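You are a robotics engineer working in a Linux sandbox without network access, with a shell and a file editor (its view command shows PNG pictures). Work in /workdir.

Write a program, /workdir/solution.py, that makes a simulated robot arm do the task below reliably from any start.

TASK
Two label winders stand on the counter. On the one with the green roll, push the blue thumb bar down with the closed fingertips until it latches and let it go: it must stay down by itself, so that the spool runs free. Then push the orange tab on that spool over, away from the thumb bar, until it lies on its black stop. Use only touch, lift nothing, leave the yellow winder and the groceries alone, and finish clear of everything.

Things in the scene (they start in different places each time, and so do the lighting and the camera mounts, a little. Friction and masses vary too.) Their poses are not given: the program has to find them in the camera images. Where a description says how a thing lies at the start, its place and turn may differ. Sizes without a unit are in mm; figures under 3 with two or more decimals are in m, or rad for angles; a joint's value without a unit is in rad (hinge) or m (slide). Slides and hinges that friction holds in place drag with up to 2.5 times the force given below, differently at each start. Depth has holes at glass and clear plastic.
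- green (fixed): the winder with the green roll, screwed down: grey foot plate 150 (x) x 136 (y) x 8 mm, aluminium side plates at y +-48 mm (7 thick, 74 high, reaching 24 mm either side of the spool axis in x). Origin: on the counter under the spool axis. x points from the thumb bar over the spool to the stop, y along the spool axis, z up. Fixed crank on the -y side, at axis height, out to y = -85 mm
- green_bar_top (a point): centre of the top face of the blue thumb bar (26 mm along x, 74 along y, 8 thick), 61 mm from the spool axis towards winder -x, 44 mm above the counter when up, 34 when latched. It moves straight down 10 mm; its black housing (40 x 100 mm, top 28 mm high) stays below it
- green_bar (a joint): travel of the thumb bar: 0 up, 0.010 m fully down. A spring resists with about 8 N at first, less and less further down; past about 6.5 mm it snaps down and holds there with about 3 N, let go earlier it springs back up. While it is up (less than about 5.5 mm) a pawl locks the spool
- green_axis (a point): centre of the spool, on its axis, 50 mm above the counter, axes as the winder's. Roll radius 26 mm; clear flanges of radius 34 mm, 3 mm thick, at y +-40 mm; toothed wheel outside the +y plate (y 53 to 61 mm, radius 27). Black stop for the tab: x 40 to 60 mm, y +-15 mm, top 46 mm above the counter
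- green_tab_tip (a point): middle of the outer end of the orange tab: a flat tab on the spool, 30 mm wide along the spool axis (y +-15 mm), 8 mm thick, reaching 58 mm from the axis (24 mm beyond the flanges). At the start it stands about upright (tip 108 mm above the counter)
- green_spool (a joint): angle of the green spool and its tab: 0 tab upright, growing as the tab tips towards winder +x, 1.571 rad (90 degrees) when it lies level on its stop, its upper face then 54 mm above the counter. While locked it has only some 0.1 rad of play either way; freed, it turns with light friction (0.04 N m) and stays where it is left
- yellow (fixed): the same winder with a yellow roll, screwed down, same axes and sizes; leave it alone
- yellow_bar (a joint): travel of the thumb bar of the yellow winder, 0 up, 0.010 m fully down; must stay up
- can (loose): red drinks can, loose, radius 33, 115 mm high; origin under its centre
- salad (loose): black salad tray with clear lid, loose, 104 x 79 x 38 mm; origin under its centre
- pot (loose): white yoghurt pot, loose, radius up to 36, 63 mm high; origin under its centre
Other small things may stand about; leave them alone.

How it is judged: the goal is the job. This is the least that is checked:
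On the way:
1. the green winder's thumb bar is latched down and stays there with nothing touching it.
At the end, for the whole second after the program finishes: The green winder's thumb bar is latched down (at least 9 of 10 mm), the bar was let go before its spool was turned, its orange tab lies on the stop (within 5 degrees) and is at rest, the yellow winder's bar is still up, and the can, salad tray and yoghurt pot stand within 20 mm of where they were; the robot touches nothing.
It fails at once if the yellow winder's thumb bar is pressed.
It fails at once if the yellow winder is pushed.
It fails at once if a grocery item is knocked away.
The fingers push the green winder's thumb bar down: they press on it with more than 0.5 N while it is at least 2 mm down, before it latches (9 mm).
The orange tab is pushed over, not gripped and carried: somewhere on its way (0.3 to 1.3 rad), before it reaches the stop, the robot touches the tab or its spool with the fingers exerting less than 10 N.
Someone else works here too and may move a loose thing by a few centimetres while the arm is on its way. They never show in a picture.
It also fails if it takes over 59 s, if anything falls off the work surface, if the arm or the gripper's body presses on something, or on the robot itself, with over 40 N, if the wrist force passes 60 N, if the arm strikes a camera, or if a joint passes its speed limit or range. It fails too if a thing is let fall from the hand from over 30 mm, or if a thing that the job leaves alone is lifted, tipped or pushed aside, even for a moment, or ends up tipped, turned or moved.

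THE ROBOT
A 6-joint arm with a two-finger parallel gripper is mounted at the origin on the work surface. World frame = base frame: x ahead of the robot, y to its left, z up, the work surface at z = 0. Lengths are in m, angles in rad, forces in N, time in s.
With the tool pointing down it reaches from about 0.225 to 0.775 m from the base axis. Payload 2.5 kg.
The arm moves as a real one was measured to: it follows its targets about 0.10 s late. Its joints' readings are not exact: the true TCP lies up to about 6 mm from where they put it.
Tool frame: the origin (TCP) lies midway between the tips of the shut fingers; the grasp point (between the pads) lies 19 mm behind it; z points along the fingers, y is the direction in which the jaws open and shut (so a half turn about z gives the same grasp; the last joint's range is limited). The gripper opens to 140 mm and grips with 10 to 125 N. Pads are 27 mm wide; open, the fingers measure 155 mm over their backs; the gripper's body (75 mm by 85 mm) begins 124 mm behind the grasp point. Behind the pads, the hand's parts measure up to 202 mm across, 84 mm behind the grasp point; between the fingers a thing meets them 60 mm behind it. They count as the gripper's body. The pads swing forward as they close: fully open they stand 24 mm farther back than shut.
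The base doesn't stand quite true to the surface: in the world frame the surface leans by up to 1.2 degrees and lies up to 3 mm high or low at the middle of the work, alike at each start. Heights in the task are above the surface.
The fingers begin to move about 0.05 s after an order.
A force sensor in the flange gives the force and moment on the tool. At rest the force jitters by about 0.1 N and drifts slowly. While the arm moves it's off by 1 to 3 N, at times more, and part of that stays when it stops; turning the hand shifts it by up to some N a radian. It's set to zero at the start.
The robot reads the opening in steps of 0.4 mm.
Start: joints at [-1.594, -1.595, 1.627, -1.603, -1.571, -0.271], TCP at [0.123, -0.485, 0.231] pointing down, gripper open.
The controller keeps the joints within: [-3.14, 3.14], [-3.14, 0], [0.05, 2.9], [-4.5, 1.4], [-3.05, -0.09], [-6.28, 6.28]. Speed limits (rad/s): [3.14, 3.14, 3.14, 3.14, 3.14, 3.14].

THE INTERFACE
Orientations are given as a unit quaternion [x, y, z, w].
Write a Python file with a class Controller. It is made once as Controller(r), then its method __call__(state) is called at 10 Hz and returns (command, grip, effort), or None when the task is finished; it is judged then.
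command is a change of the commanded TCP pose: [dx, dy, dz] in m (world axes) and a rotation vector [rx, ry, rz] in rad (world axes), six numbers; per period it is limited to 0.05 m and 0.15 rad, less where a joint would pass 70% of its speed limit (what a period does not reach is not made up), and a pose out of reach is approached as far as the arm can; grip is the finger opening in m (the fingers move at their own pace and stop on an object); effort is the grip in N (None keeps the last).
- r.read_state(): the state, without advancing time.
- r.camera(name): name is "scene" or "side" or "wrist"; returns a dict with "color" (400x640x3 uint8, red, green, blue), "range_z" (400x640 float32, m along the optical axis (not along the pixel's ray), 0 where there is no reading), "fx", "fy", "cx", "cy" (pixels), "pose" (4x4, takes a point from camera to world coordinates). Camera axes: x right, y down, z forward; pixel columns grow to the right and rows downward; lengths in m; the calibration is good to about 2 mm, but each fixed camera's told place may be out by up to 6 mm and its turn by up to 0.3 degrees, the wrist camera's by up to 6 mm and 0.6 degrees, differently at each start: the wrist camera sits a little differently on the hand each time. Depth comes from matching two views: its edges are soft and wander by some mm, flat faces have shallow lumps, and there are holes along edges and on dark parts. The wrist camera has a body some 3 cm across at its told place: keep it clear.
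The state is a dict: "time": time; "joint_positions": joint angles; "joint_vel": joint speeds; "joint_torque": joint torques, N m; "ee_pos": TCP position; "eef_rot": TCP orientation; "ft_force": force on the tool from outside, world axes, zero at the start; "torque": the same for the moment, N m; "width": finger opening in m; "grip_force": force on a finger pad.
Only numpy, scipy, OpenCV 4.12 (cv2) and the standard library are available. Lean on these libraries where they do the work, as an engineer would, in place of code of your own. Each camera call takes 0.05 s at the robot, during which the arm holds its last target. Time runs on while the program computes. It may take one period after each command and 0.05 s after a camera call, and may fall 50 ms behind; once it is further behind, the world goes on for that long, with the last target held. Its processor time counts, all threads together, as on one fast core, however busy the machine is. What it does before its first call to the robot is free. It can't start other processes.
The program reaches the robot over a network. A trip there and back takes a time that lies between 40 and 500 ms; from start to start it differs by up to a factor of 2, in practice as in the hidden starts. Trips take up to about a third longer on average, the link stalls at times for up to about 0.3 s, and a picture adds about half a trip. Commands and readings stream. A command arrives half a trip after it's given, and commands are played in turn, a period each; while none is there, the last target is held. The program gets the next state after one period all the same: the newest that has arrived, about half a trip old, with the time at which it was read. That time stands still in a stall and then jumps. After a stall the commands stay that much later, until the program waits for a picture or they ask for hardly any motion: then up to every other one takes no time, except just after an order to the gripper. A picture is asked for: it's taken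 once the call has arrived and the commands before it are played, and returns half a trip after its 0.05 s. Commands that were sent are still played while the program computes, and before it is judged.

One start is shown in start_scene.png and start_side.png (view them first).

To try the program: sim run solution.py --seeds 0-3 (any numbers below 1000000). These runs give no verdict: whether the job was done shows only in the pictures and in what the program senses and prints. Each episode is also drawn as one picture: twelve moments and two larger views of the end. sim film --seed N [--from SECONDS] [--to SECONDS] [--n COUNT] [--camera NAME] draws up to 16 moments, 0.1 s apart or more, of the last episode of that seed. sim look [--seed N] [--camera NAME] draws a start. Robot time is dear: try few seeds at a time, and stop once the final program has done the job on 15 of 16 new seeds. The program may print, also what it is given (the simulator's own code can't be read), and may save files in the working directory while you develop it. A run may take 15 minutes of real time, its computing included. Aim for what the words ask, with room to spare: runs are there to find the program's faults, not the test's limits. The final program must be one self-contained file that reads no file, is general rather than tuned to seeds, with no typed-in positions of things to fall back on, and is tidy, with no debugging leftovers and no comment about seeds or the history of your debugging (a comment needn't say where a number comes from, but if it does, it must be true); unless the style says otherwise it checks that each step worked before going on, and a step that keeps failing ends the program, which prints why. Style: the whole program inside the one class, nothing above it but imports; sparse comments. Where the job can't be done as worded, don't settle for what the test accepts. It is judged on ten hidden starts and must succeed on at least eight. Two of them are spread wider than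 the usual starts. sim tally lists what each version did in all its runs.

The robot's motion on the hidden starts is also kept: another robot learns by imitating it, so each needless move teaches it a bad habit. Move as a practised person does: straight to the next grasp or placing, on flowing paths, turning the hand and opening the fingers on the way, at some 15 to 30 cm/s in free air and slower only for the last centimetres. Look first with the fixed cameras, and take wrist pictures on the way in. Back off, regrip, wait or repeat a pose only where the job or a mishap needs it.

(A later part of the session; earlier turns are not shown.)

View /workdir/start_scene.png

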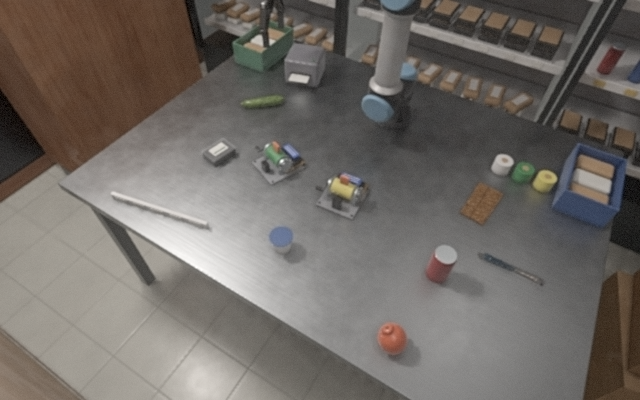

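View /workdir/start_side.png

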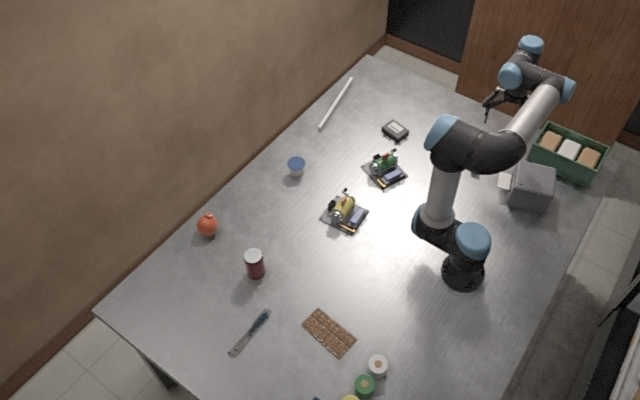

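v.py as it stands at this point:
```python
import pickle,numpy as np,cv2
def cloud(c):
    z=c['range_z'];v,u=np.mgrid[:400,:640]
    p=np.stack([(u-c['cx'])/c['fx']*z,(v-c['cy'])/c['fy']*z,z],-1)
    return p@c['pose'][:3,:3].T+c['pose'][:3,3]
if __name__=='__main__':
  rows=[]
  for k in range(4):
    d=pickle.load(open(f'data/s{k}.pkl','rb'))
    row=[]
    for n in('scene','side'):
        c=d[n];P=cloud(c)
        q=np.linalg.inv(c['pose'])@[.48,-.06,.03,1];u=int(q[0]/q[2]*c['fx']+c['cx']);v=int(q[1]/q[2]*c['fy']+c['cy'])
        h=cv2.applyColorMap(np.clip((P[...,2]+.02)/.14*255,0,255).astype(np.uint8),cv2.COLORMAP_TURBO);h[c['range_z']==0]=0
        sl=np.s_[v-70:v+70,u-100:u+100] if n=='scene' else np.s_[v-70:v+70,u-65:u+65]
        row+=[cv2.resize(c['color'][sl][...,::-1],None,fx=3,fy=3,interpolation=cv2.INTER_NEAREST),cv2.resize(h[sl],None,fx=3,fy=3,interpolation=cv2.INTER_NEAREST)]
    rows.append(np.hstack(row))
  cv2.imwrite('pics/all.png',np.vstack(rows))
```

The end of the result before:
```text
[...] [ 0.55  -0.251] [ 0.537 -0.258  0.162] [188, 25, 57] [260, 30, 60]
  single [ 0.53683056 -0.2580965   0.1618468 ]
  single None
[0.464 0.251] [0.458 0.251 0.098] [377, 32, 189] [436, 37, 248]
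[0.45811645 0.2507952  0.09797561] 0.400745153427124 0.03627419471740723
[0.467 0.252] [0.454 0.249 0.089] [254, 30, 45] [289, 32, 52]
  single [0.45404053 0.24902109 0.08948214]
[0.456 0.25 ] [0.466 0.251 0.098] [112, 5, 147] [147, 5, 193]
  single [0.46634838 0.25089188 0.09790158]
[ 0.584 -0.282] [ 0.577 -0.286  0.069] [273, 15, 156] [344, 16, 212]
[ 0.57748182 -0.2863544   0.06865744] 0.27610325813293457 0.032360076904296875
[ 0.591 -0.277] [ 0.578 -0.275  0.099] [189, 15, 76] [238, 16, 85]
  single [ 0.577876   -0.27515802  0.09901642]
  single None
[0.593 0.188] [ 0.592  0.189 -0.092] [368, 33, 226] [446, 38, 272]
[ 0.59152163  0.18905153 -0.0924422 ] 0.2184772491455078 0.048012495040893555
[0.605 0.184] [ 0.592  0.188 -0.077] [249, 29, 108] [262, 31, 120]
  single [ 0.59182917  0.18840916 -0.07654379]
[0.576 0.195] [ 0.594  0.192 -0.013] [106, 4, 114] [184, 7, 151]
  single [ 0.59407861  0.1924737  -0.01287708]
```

```bash
cd /workdir; sim run probe.py --seeds 0-1; cat > pl.py <<'E'
import pickle,sys,glob,numpy as np,cv2
from v import cloud
rows=[]
for f in sorted(glob.glob('data/p_*.pkl')):
    log,pics=pickle.load(open(f,'rb'));print(f)
    for s,p in log[30:]: print('%.2f'%s['time'],(p*1000).round(1),(s['ee_pos']*1000).round(1),s['ft_force'].round(1),round(s['width'],4),round(s['grip_force'],1))
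    for n,c in pics[2:]:
        P=cloud(c);h=cv2.applyColorMap(np.clip((P[...,2]+.02)/.14*255,0,255).astype(np.uint8),cv2.COLORMAP_TURBO);h[c['range_z']==0]=0
        rows.append(np.hstack([c['color'][...,::-1],h]))
cv2.imwrite('pics/all.png',np.vstack(rows))
E
python3 pl.py
```

View /workdir/pics/all.png

```text
seed 0: ran (16.56 s, 0.23 s of it while the program computed)
  peaks (forces smoothed over 0.04 s; joint_speed as a share of its limit): {'wrist_N': 17.03, 'joint_speed': 0.33}
  printed:
    [0.593 0.189] [ 0.59   0.187 -0.108] [354, 34, 253] [444, 37, 292]
seed 1: ran (15.35 s, 0.27 s of it while the program computed)
  peaks (forces smoothed over 0.04 s; joint_speed as a share of its limit): {'wrist_N': 17.41, 'joint_speed': 0.12}
  printed:
    [ 0.541 -0.253] [ 0.535 -0.264  0.183] [224, 27, 145] [342, 31, 198]
seed 0 drawn, picture: /workdir/pics/film_6_0.png
seed 1 drawn, picture: /workdir/pics/film_6_1.png
2 run
data/p_535.pkl
3.82 [ 450.7 -283.9  162.3] [ 422.2 -301.4  168.3] [ 2.4  6.9 -0.4] 0.0 0.0
3.90 [ 455.4 -281.   161.3] [ 429.9 -296.7  166.6] [ 0.8  7.2 -0.3] 0.0 0.0
4.00 [ 458.8 -278.9  160.6] [ 438.2 -291.6  164.9] [ 1.2  7.6 -0.6] 0.0 0.0
4.11 [ 460.9 -277.7  160.1] [ 445.7 -286.9  163.3] [ 2.   7.6 -0.2] 0.0 0.0
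4.21 [ 461.5 -277.3  160. ] [ 451.5 -283.4  162.1] [ 1.6  7.2 -0.3] 0.0 0.0
4.31 [ 461.8 -277.2  158.3] [ 455.9 -280.7  161.2] [ 1.9  7.5 -0.3] 0.0 0.0
4.73 [ 462.5 -277.1  153.3] [ 461.5 -277.3  160. ] [1.  7.6 0. ] 0.0 0.0
4.85 [ 463.6 -276.9  145.4] [ 461.5 -277.3  160. ] [1.1 7.7 0.1] 0.0 0.0
4.95 [ 465.  -276.6  135. ] [ 461.7 -277.3  159.2] [0.9 7.3 0.3] 0.0 0.0
5.01 [ 466.6 -276.3  122.9] [ 462.  -277.3  157.6] [0.9 7.8 0.8] 0.0 0.0
5.13 [ 468.4 -276.   110. ] [ 462.9 -277.1  150.9] [1.9 8.1 1. ] 0.0 0.0
5.23 [ 470.2 -275.7   97.1] [ 464.1 -276.9  142.3] [1.6 8.9 0.4] 0.0 0.0
5.35 [ 471.9 -275.4   85. ] [ 465.4 -276.7  132.6] [1.2 7.  1.2] 0.0 0.0
5.42 [ 473.3 -275.1   74.6] [ 466.6 -276.5  124.4] [ 1.2  7.6 -0. ] 0.0 0.0
5.53 [ 474.4 -274.9   66.7] [ 468.4 -276.1  110.7] [1.9 8.  0.8] 0.0 0.0
5.64 [ 475.1 -274.8   61.7] [ 470.3 -275.7   96.9] [ 2.   8.1 -0.1] 0.0 0.0
5.75 [ 475.3 -274.7   60. ] [ 472.  -275.3   84.1] [ 1.7  8.9 -0.1] 0.0 0.0
5.84 [ 475.3 -274.7   60. ] [ 473.2 -275.1   74.8] [1.6 7.9 0.2] 0.0 0.0
5.94 [ 475.3 -274.7   60. ] [ 474.2 -274.8   67.1] [ 1.1  8.  -0.1] 0.0 0.0
6.03 [ 475.3 -274.7   60. ] [ 474.9 -274.7   62.5] [1.5 7.4 0.4] 0.0 0.0
6.13 [ 475.3 -274.7   60. ] [ 475.2 -274.6   60.3] [ 1.6  8.2 -0. ] 0.0 0.0
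6.25 [ 475.3 -274.7   60. ] [ 475.3 -274.7   60. ] [1.1 8.1 0.4] 0.0 0.0
6.35 [ 475.3 -274.7   60. ] [ 475.3 -274.7   60. ] [1.1 7.9 0.1] 0.0 0.0
6.44 [ 475.3 -274.7   59.4] [ 475.3 -274.7   60. ] [1.1 8.  0.2] 0.0 0.0
6.53 [ 475.3 -274.7   58.8] [ 475.3 -274.7   60. ] [1.  8.1 0.2] 0.0 0.0
6.65 [ 475.3 -274.7   58.2] [ 475.3 -274.7   60. ] [1.  8.1 0.3] 0.0 0.0
6.74 [ 475.3 -274.7   57.6] [ 475.3 -274.7   59.9] [1.1 7.8 0.5] 0.0 0.0
6.81 [ 475.3 -274.7   57. ] [ 475.3 -274.7   59.6] [1.3 8.2 0.1] 0.0 0.0
6.94 [ 475.3 -274.7   56.4] [ 475.3 -274.7   58.8] [1.5 8.3 0.4] 0.0 0.0
7.05 [ 475.3 -274.7   55.8] [ 475.3 -274.7   58.1] [1.8 7.8 0.1] 0.0 0.0
7.15 [ 475.3 -274.7   55.2] [ 475.3 -274.7   57.5] [1.4 8.  0.6] 0.0 0.0
7.24 [ 475.3 -274.7   54.6] [ 475.3 -274.7   57. ] [1.4 7.7 0.2] 0.0 0.0
7.32 [ 475.3 -274.7   54. ] [ 475.3 -274.7   56.5] [1.2 7.6 0.7] 0.0 0.0
7.42 [ 475.3 -274.7   53.4] [ 475.3 -274.7   55.9] [1.1 7.7 0.5] 0.0 0.0
7.52 [ 475.3 -274.7   52.8] [ 475.3 -274.7   55.3] [1.  7.9 0.7] 0.0 0.0
7.64 [ 475.3 -274.7   52.2] [ 475.3 -274.7   54.6] [1.3 7.7 0.5] 0.0 0.0
7.75 [ 475.3 -274.7   51.6] [ 475.3 -274.7   53.9] [1.5 7.5 0.9] 0.0 0.0
7.83 [ 475.3 -274.7   51. ] [ 475.3 -274.7   53.4] [1.4 7.9 0.7] 0.0 0.0
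7.93 [ 475.3 -274.7   50.4] [ 475.3 -274.7   52.8] [1.6 7.7 0.7] 0.0 0.0
8.04 [ 475.3 -274.7   49.8] [ 475.3 -274.7   52.2] [1.5 7.6 0.7] 0.0 0.0
8.15 [ 475.3 -274.7   49.2] [ 475.3 -274.7   51.5] [1.6 7.9 0.8] 0.0 0.0
8.23 [ 475.3 -274.7   48.6] [ 475.3 -274.7   51. ] [1.6 8.3 0.4] 0.0 0.0
8.33 [ 475.3 -274.7   48. ] [ 475.3 -274.7   50.4] [1.5 7.8 0.6] 0.0 0.0
8.45 [ 475.3 -274.7   47.4] [ 475.3 -274.7   49.7] [1.6 8.  0.3] 0.0 0.0
8.55 [ 475.3 -274.7   46.8] [ 475.3 -274.7   49.1] [1.3 8.1 0.7] 0.0 0.0
8.64 [ 475.3 -274.7   46.2] [ 475.3 -274.7   48.6] [1.1 7.9 0.6] 0.0 0.0
8.75 [ 475.3 -274.7   45.6] [ 475.3 -274.7   47.9] [1.5 7.9 0.6] 0.0 0.0
8.82 [ 475.3 -274.7   45. ] [ 475.3 -274.7   47.5] [1.3 7.8 0.6] 0.0 0.0
8.91 [ 475.3 -274.7   44.4] [ 475.3 -274.7   47. ] [1.1 7.8 0.3] 0.0 0.0
9.01 [ 475.3 -274.7   43.8] [ 475.3 -274.7   46.4] [1.2 7.9 0.3] 0.0 0.0
9.14 [ 475.3 -274.7   43.5] [ 475.4 -274.8   45.8] [-1.1 10.   9. ] -0.0 4.2
9.24 [ 475.3 -274.7   43.2] [ 475.3 -274.8   45.4] [-1.2 10.1  8.3] -0.0 3.9
9.34 [ 475.3 -274.7   42.9] [ 475.3 -274.8   44.8] [-1.2  9.7  7.3] -0.0 3.4
9.45 [ 475.3 -274.7   42.6] [ 475.3 -274.8   44.2] [-0.7  9.4  6.4] -0.0 3.0
9.52 [ 475.3 -274.7   42.3] [ 475.3 -274.8   43.9] [-0.5  9.3  6.1] -0.0 2.8
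9.63 [ 475.3 -274.7   42. ] [ 475.3 -274.8   43.5] [-0.3  9.3  5.5] -0.0 2.6
9.72 [ 475.3 -274.7   41.7] [ 475.3 -274.8   43.2] [-0.1  9.1  5.4] -0.0 2.4
9.84 [ 475.3 -274.7   41.4] [ 475.3 -274.8   42.8] [-0.3  8.9  5. ] -0.0 2.1
9.93 [ 475.3 -274.7   41.1] [ 475.3 -274.8   42.5] [-0.1  9.   4.4] -0.0 2.0
10.04 [ 475.3 -274.7   40.8] [ 475.3 -274.8   42.2] [0.1 8.3 4. ] -0.0 1.7
10.12 [ 475.3 -274.7   40.5] [ 475.3 -274.8   41.9] [0.1 8.6 3.9] -0.0 1.6
10.22 [ 475.3 -274.7   40.2] [ 475.3 -274.8   41.6] [0.4 8.2 3.2] -0.0 1.4
10.33 [ 475.3 -274.7   39.9] [ 475.3 -274.8   41.3] [0.5 8.2 2.7] -0.0 1.2
10.44 [ 475.3 -274.7   39.6] [ 475.3 -274.8   40.9] [0.7 8.  2.8] -0.0 1.0
10.55 [ 475.3 -274.7   39.3] [ 475.3 -274.8   40.6] [0.9 8.1 2.1] -0.0 0.8
10.62 [ 475.3 -274.7   39. ] [ 475.3 -274.8   40.3] [1.2 8.2 1.8] -0.0 0.7
10.73 [ 475.3 -274.7   38.7] [ 475.3 -274.8   40. ] [1.  7.8 1.4] -0.0 0.5
10.85 [ 475.3 -274.7   38.4] [ 475.3 -274.8   39.6] [1.1 8.  1.1] 0.0 0.3
10.94 [ 475.3 -274.7   38.1] [ 475.3 -274.8   39.3] [1.5 7.9 0.9] 0.0 0.1
11.03 [ 475.3 -274.7   37.8] [ 475.3 -274.7   39.1] [1.8 8.  0.4] 0.0 0.0
11.15 [ 475.3 -274.7   37.5] [ 475.3 -274.7   38.7] [1.7 8.  0.1] 0.0 0.0
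11.22 [ 475.3 -274.7   37.2] [ 475.3 -274.7   38.5] [1.7 8.  0.6] 0.0 0.0
11.35 [ 475.3 -274.7   36.9] [ 475.3 -274.7   38.1] [1.8 7.9 0.2] 0.0 0.0
11.45 [ 475.3 -274.7   36.6] [ 475.3 -274.7   37.8] [1.8 7.7 0.4] 0.0 0.0
11.54 [ 475.3 -274.7   36.3] [ 475.3 -274.7   37.5] [1.5 7.8 0.4] 0.0 0.0
11.61 [ 475.3 -274.7   36. ] [ 475.3 -274.7   37.3] [1.5 7.8 0.3] 0.0 0.0
11.75 [ 475.3 -274.7   35.7] [ 475.3 -274.7   36.9] [1.7 7.9 0.3] 0.0 0.0
11.84 [ 475.3 -274.7   35.4] [ 475.3 -274.7   36.6] [1.4 7.4 0.5] 0.0 0.0
11.93 [ 475.3 -274.7   35.1] [ 475.3 -274.7   36.3] [1.6 7.6 0.4] 0.0 0.0
12.05 [ 475.3 -274.7   34.8] [ 475.3 -274.7   36. ] [1.5 7.5 0.9] 0.0 0.3
12.12 [ 475.3 -274.7   34.8] [ 475.3 -274.8   35.8] [0.5 8.5 4.6] -0.0 2.2
12.24 [ 475.3 -274.7   34.8] [ 475.3 -274.8   35.8] [-1.4 10.   9.8] -0.0 4.6
12.35 [ 475.3 -274.7   34.8] [ 475.4 -274.9   35.7] [-2.9 11.2 14.3] -0.0 6.9
12.45 [ 475.3 -274.7   34.8] [ 475.4 -274.9   35.6] [-3.9 11.9 16.6] -0.0 8.0
12.55 [ 475.3 -274.7   34.8] [ 475.4 -274.9   35.6] [-4.  12.  16.5] -0.0 8.0
12.61 [ 475.3 -274.7   36.2] [ 475.4 -274.9   35.6] [-4.  12.1 16.5] -0.0 8.0
12.74 [ 475.3 -274.7   40.3] [ 475.4 -274.9   35.6] [-4.  11.9 16.5] -0.0 8.0
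12.83 [ 475.3 -274.7   46.6] [ 475.4 -274.9   35.6] [-4.1 12.  16.4] -0.0 8.0
12.94 [ 475.3 -274.7   54.6] [ 475.3 -274.8   35.8] [-1.6 10.4  8.7] -0.0 4.1
13.04 [ 475.3 -274.7   63.4] [ 475.2 -274.7   36.9] [1.3 7.8 0.2] -0.0 0.0
13.14 [ 475.3 -274.7   72.2] [ 475.2 -274.7   40.8] [ 1.5  8.4 -0.1] -0.0 0.0
13.24 [ 475.3 -274.7   80.2] [ 475.2 -274.7   47.1] [ 2.2  8.2 -0.7] -0.0 0.0
13.34 [ 475.3 -274.7   86.5] [ 475.3 -274.7   54.9] [ 2.1  7.6 -0.8] -0.0 0.0
13.45 [ 475.3 -274.7   90.6] [ 475.3 -274.7   64.4] [ 1.2  7.3 -0.1] -0.0 0.0
13.54 [ 475.3 -274.7   92. ] [ 475.3 -274.8   72.3] [ 1.3  7.9 -0.3] -0.0 0.0
13.64 [ 475.3 -274.7   92. ] [ 475.4 -274.8   80.1] [ 1.7  7.9 -0.7] -0.0 0.0
data/p_590.pkl
3.73 [503.1 173.6 162.3] [469.2 114.5 168.6] [-8.4 -3.1 -0.1] 0.0 0.0
3.83 [508.5 183.1 161.3] [479.9 133.1 166.6] [-8.1 -3.7  0.4] 0.0 0.0
3.93 [512.5 189.9 160.6] [489.3 149.5 164.8] [-9.5 -3.  -0.9] 0.0 0.0
4.03 [514.8 193.9 160.1] [496.8 162.5 163.5] [-9.1 -2.9  0. ] 0.0 0.0
4.13 [515.6 195.3 160. ] [504.  175.1 162.1] [-8.8 -5.4 -0.1] 0.0 0.0
4.22 [515.9 195.3 158.3] [508.4 182.7 161.3] [-8.5 -4.3  0.4] 0.0 0.0
4.64 [516.6 195.2 153.3] [515.6 195.3 160. ] [-9.1 -4.5  0.2] 0.0 0.0
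4.74 [517.7 195.1 145.4] [515.6 195.3 160. ] [-9.4 -4.4  0.3] 0.0 0.0
4.84 [519.1 194.9 135. ] [515.8 195.3 159. ] [-9.3 -4.2  0.1] 0.0 0.0
4.93 [520.8 194.8 122.9] [516.3 195.2 156.6] [-8.9 -3.4  0.5] 0.0 0.0
5.04 [522.6 194.6 110. ] [517.1 195.2 150.3] [-9.2 -4.4  0.5] 0.0 0.0
5.13 [524.4 194.4  97.1] [518.2 195.1 142.3] [-9.9 -4.2 -0.3] 0.0 0.0
5.24 [526.1 194.2  85. ] [519.9 194.9 130.5] [-8.8 -4.5  0.5] 0.0 0.0
5.33 [527.5 194.   74.6] [521.4 194.7 119.3] [-9.2 -3.9  0.1] 0.0 0.0
5.44 [528.6 193.9  66.7] [523.3 194.5 105.3] [-9.4 -4.   0.7] 0.0 0.0
5.54 [529.3 193.8  61.7] [525.1 194.3  92.8] [-9.1 -3.8  0.6] 0.0 0.0
5.63 [529.5 193.8  60. ] [526.4 194.1  82.3] [-9.8 -3.5  0.2] 0.0 0.0
5.74 [529.5 193.8  60. ] [527.8 194.   71.9] [-8.7 -4.1  0.9] 0.0 0.0
5.84 [529.5 193.8  60. ] [528.7 193.9  65.1] [-8.5 -4.2 -0.1] 0.0 0.0
5.94 [529.5 193.8  60. ] [529.2 193.8  61.3] [-8.7 -4.1  0. ] 0.0 0.0
6.03 [529.5 193.8  60. ] [529.4 193.8  60.1] [-9.  -3.7  0.2] 0.0 0.0
6.14 [529.5 193.8  60. ] [529.5 193.8  60. ] [-9.1 -3.7  0.2] 0.0 0.0
6.20 [529.5 193.8  60. ] [529.5 193.8  60. ] [-9.1 -3.6  0.3] 0.0 0.0
6.31 [529.5 193.8  59.4] [529.5 193.8  60. ] [-9.2 -3.7  0. ] 0.0 0.0
6.43 [529.5 193.8  58.8] [529.6 193.8  60. ] [-9.1 -3.7  0.2] 0.0 0.0
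6.53 [529.5 193.8  58.2] [529.5 193.8  60. ] [-9.  -3.8  0.3] 0.0 0.0
6.64 [529.5 193.8  57.6] [529.6 193.8  59.8] [-9.  -3.8  0.4] 0.0 0.0
6.74 [529.5 193.8  57. ] [529.6 193.8  59.2] [-9.1 -3.6  0.2] 0.0 0.0
6.84 [529.5 193.8  56.4] [529.6 193.8  58.6] [-9.2 -3.7  0.1] 0.0 0.0
6.94 [529.5 193.8  55.8] [529.6 193.8  58.1] [-9.2 -3.6  0.4] 0.0 0.0
7.02 [529.5 193.8  55.2] [529.5 193.8  57.6] [-9.3 -3.8  0.2] 0.0 0.0
7.14 [529.5 193.8  54.6] [529.6 193.8  56.8] [-9.2 -3.6  0.7] 0.0 0.0
7.24 [529.5 193.8  54. ] [529.6 193.8  56.2] [-8.8 -3.5  0.1] 0.0 0.0
7.32 [529.5 193.8  53.4] [529.5 193.8  55.8] [-8.9 -3.9  0.2] 0.0 0.0
7.43 [529.5 193.8  52.8] [529.5 193.8  55.1] [-8.9 -4.   0.3] 0.0 0.0
7.54 [529.5 193.8  52.2] [529.5 193.8  54.4] [-8.6 -3.4  0.3] 0.0 0.0
7.62 [529.5 193.8  51.6] [529.5 193.8  53.9] [-8.8 -3.7 -0.2] 0.0 0.0
7.74 [529.5 193.8  51. ] [529.5 193.8  53.2] [-8.8 -3.6  0.2] 0.0 0.0
7.82 [529.5 193.8  50.4] [529.5 193.8  52.8] [-8.7 -3.5  0.2] 0.0 0.0
7.93 [529.5 193.8  49.8] [529.6 193.8  52.1] [-8.6 -3.5  0.3] 0.0 0.0
8.03 [529.5 193.8  49.2] [529.6 193.8  51.5] [-9.  -4.   0.3] 0.0 0.0
8.14 [529.5 193.8  48.6] [529.6 193.8  50.8] [-9.  -3.8  0.6] 0.0 0.0
8.24 [529.5 193.8  48. ] [529.6 193.8  50.2] [-9.1 -3.9  0.7] 0.0 0.0
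8.33 [529.5 193.8  47.4] [529.6 193.8  49.7] [-9.  -4.4  0.7] 0.0 0.0
8.44 [529.5 193.8  46.8] [529.5 193.8  49. ] [-9.4 -3.9  0.6] 0.0 0.0
8.53 [529.5 193.8  46.2] [529.6 193.8  48.5] [-9.  -3.7  0.4] 0.0 0.0
8.64 [529.5 193.8  45.6] [529.5 193.8  47.8] [-9.2 -4.2  0.3] 0.0 0.0
8.71 [529.5 193.8  45. ] [529.6 193.8  47.4] [-9.  -4.2  0.5] 0.0 0.0
8.83 [529.5 193.8  44.4] [529.6 193.8  46.7] [-9.1 -3.9  0.3] 0.0 0.0
8.94 [529.5 193.8  43.8] [529.5 193.8  46. ] [-9.1 -4.   0.3] 0.0 0.0
9.03 [529.5 193.8  43.2] [529.6 193.8  45.5] [-9.2 -4.3  0.7] 0.0 0.0
9.12 [529.5 193.8  42.6] [529.5 193.8  45. ] [-9.3 -4.3  0.3] 0.0 0.0
9.24 [529.5 193.8  42. ] [529.5 193.8  44.2] [-9.3 -4.   0.4] 0.0 0.0
9.32 [529.5 193.8  41.4] [529.6 193.8  43.8] [-9.  -3.8  0.6] 0.0 0.0
9.43 [529.5 193.8  40.8] [529.5 193.8  43.1] [-9.1 -4.   0.5] 0.0 0.0
9.54 [529.5 193.8  40.2] [529.5 193.8  42.5] [-8.9 -4.   0. ] 0.0 0.0
9.62 [529.5 193.8  39.6] [529.6 193.8  42. ] [-8.8 -4.1  0.4] 0.0 0.0
9.74 [529.5 193.8  39. ] [529.6 193.8  41.3] [-9.3 -4.2  0.4] 0.0 0.0
9.84 [529.5 193.8  38.4] [529.6 193.8  40.7] [-8.9 -4.2  0.7] 0.0 0.0
9.94 [529.5 193.8  37.8] [529.5 193.8  40.1] [-9.  -4.   0.5] 0.0 0.0
10.04 [529.5 193.8  37.2] [529.5 193.8  39.5] [-9.3 -4.   0.5] 0.0 0.0
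10.13 [529.5 193.8  36.6] [529.6 193.8  39. ] [-8.7 -3.9  0.3] 0.0 0.0
10.24 [529.5 193.8  36. ] [529.6 193.8  38.3] [-9.1 -3.9  0.7] 0.0 0.0
10.32 [529.5 193.8  35.4] [529.6 193.8  37.8] [-9.5 -4.4  2.6] 0.0 1.2
10.44 [529.5 193.8  35.1] [529.6 193.8  37.5] [-12.8  -4.4   8.8] 0.0 4.1
10.54 [529.5 193.8  34.8] [529.6 193.8  36.9] [-12.3  -4.6   7.7] 0.0 3.6
10.63 [529.5 193.8  34.5] [529.6 193.8  36.3] [-11.9  -4.9   7. ] 0.0 3.2
10.74 [529.5 193.8  34.2] [529.6 193.8  35.7] [-11.5  -4.7   6.2] 0.0 2.8
10.84 [529.5 193.8  33.9] [529.6 193.8  35.3] [-11.4  -4.5   5.6] 0.0 2.5
10.94 [529.5 193.8  33.6] [529.6 193.8  35. ] [-11.3  -4.6   5.1] 0.0 2.3
11.04 [529.5 193.8  33.3] [529.6 193.8  34.7] [-11.1  -4.5   4.7] 0.0 2.1
11.14 [529.5 193.8  33. ] [529.6 193.8  34.4] [-11.4  -4.7   4.3] 0.0 1.9
11.23 [529.5 193.8  32.7] [529.6 193.8  34.1] [-10.9  -4.3   3.6] 0.0 1.7
11.32 [529.5 193.8  32.4] [529.5 193.8  33.8] [-11.1  -4.7   3.3] 0.0 1.6
11.44 [529.5 193.8  32.1] [529.6 193.8  33.4] [-10.7  -4.6   2.7] 0.0 1.4
11.54 [529.5 193.8  31.8] [529.5 193.7  33.1] [-10.5  -4.5   2.3] 0.0 1.2
11.62 [529.5 193.8  31.5] [529.5 193.8  32.8] [-10.5  -4.4   2.5] 0.0 1.0
11.74 [529.5 193.8  31.2] [529.5 193.7  32.4] [-10.   -4.6   1.9] 0.0 0.8
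11.84 [529.5 193.8  30.9] [529.5 193.7  32.1] [-9.9 -4.6  1.5] 0.0 0.6
11.93 [529.5 193.8  30.6] [529.5 193.7  31.8] [-9.3 -4.4  1.2] 0.0 0.5
12.03 [529.5 193.8  30.3] [529.5 193.7  31.5] [-9.4 -4.6  0.6] 0.0 0.3
12.14 [529.5 193.8  30. ] [529.5 193.8  31.2] [-8.9 -4.1  0.3] 0.0 0.1
12.23 [529.5 193.8  29.7] [529.6 193.8  30.9] [-8.9 -3.7  0.3] 0.0 0.0
12.34 [529.5 193.8  29.4] [529.6 193.8  30.5] [-9.  -3.7  0.3] 0.0 0.0
12.44 [529.5 193.8  29.1] [529.6 193.8  30.3] [-9.2 -3.5  0.4] 0.0 0.0
12.53 [529.5 193.8  28.8] [529.5 193.8  30. ] [-8.9 -3.5  0.4] 0.0 0.0
12.62 [529.5 193.8  28.5] [529.5 193.8  29.7] [-8.9 -3.7  0.4] 0.0 0.0
12.72 [529.5 193.8  28.2] [529.5 193.8  29.4] [-9.  -3.7  0.1] 0.0 0.0
12.84 [529.5 193.8  27.9] [529.6 193.8  29.1] [-8.8 -3.7  0.5] 0.0 0.0
12.94 [529.5 193.8  27.6] [529.5 193.8  28.7] [-8.8 -3.9  0.4] 0.0 0.0
13.04 [529.5 193.8  27.3] [529.6 193.8  28.4] [-8.7 -3.9  0.6] 0.0 0.0
13.13 [529.5 193.8  27. ] [529.5 193.8  28.2] [-8.9 -3.8  0.7] 0.0 0.0
13.24 [529.5 193.8  26.7] [529.5 193.8  27.8] [-9.1 -4.   1.2] 0.0 0.4
13.34 [529.5 193.8  26.7] [529.6 193.8  27.7] [-11.3  -4.3   5.7] 0.0 2.6
13.43 [529.5 193.8  26.7] [529.6 193.8  27.6] [-13.   -4.6   9.2] 0.0 4.4
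13.54 [529.5 193.8  26.7] [529.7 193.8  27.5] [-15.6  -5.   14.1] 0.0 6.8
13.62 [529.5 193.8  26.7] [529.7 193.8  27.5] [-16.4  -5.3  15.8] 0.0 7.7
13.73 [529.5 193.8  26.7] [529.7 193.8  27.5] [-16.2  -5.2  15.9] 0.0 7.7
13.84 [529.5 193.8  28.3] [529.7 193.8  27.5] [-16.4  -5.3  15.6] 0.0 7.7
13.93 [529.5 193.8  32.9] [529.7 193.8  27.5] [-16.3  -5.1  15.9] 0.0 7.7
14.04 [529.5 193.8  40.2] [529.7 193.8  27.5] [-16.4  -5.1  15.8] 0.0 7.7
14.14 [529.5 193.8  49.3] [529.6 193.8  27.8] [-11.2  -4.3   3.6] 0.0 1.8
14.22 [529.5 193.8  59.3] [529.5 193.8  29. ] [-9.1 -3.5 -0.4] 0.0 0.0
14.32 [529.5 193.8  69.4] [529.4 193.8  33. ] [-9.3 -3.8 -0.5] 0.0 0.0
14.44 [529.5 193.8  78.5] [529.5 193.8  42.1] [-8.9 -3.7 -1.6] 0.0 0.0
14.54 [529.5 193.8  85.8] [529.5 193.8  51.3] [-9.2 -4.1 -0.9] 0.0 0.0
14.62 [529.5 193.8  90.4] [529.6 193.8  59.6] [-9.2 -4.3 -0.8] 0.0 0.0
14.72 [529.5 193.8  92. ] [529.6 193.8  69.5] [-9.2 -4.5 -0.3] 0.0 0.0
14.84 [529.5 193.8  92. ] [529.7 193.8  79.8] [-9.4 -3.7 -0.8] 0.0 0.0
```

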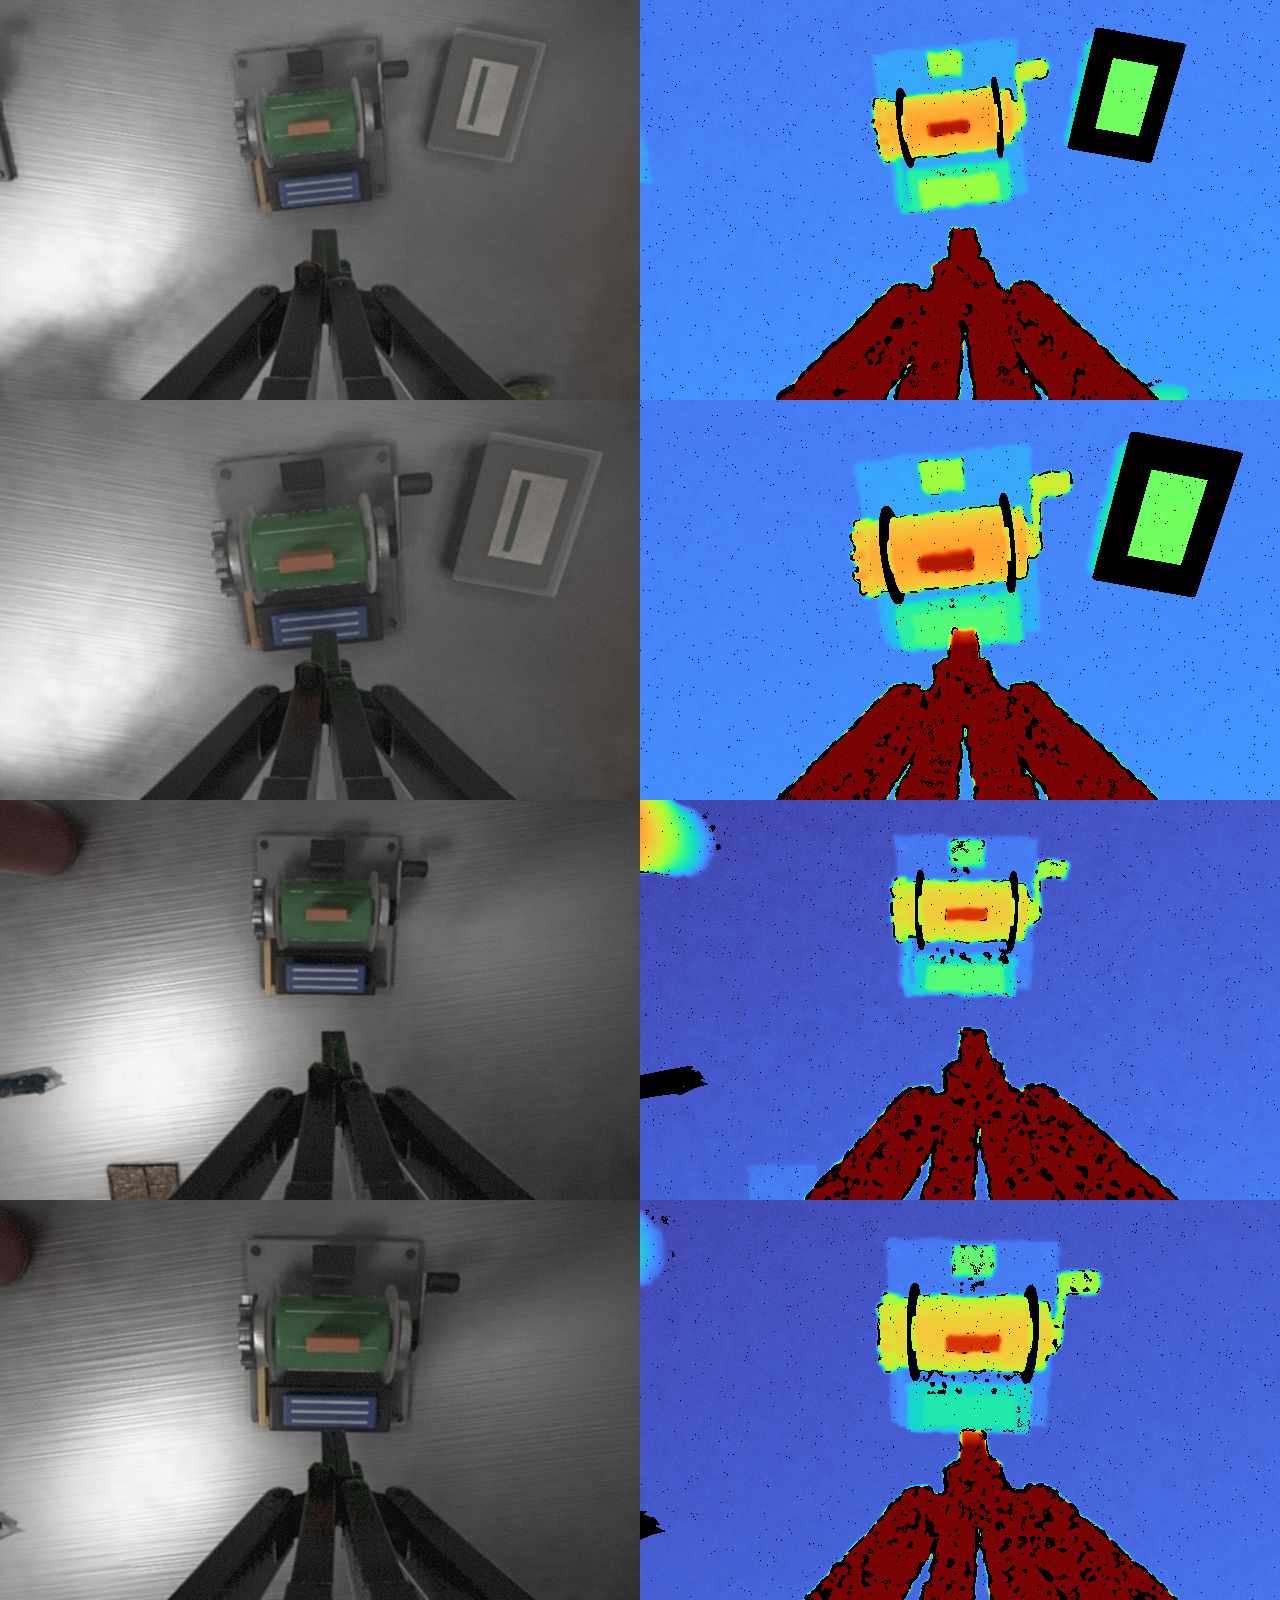

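```bash
cd /workdir; cat > an.py <<'E'
import pickle,glob,numpy as np,cv2
from v import cloud
from scipy.spatial.transform import Rotation as R
import matplotlib; matplotlib.use('Agg'); import matplotlib.pyplot as plt
fig,ax=plt.subplots(4,3,figsize=(16,16));i=0
for f in sorted(glob.glob('data/p_*.pkl')):
    log,pics=pickle.load(open(f,'rb'))
    s=log[-1][0];Rt=R.from_quat(s['eef_rot']).as_matrix()
    for n,c in pics[2:]:
        P=cloud(c);T=c['pose']
        print('cam in tool',Rt.T@(T[:3,3]-log[-1][1]))
        tcp=T[:3,3]-Rt@[.0844,-.0056,-.2243]
        Q=(P-tcp)@Rt*1000
        m=(c['range_z']>0)&(abs(Q[...,2]+15)<35)&(abs(Q[...,1])<25)&(abs(Q[...,0])<30)
        q=Q[m];ax[i,0].plot(q[:,0],-q[:,2],'.');ax[i,1].plot(q[:,1],-q[:,2],'.');ax[i,0].grid();ax[i,1].grid()
        m=(c['range_z']>0)&(abs(Q[...,1])<9)&(abs(Q[...,0]-60)<100)&(P[...,2]<.12)
        ax[i,2].plot(Q[m][:,0],P[m][:,2]*1000,'.',ms=2);ax[i,2].grid()
        i+=1
plt.tight_layout();plt.savefig('pics/all.png',dpi=80)
E
python3 an.py; python3 -c "
import pickle,numpy as np
from scipy.spatial.transform import Rotation as R
d=pickle.load(open('data/s0.pkl','rb'));s=d['st'];print(R.from_quat(s['eef_rot']).inv().apply(d['wrist']['pose'][:3,3]-s['ee_pos']))"
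```

View /workdir/pics/all.png

```text
[ 0.08443738 -0.00563176 -0.22434774]
Traceback (most recent call last):
  File "/workdir/an.py", line 4, in <module>
    import matplotlib; matplotlib.use('Agg'); import matplotlib.pyplot as plt
    ^^^^^^^^^^^^^^^^^
ModuleNotFoundError: No module named 'matplotlib'
```

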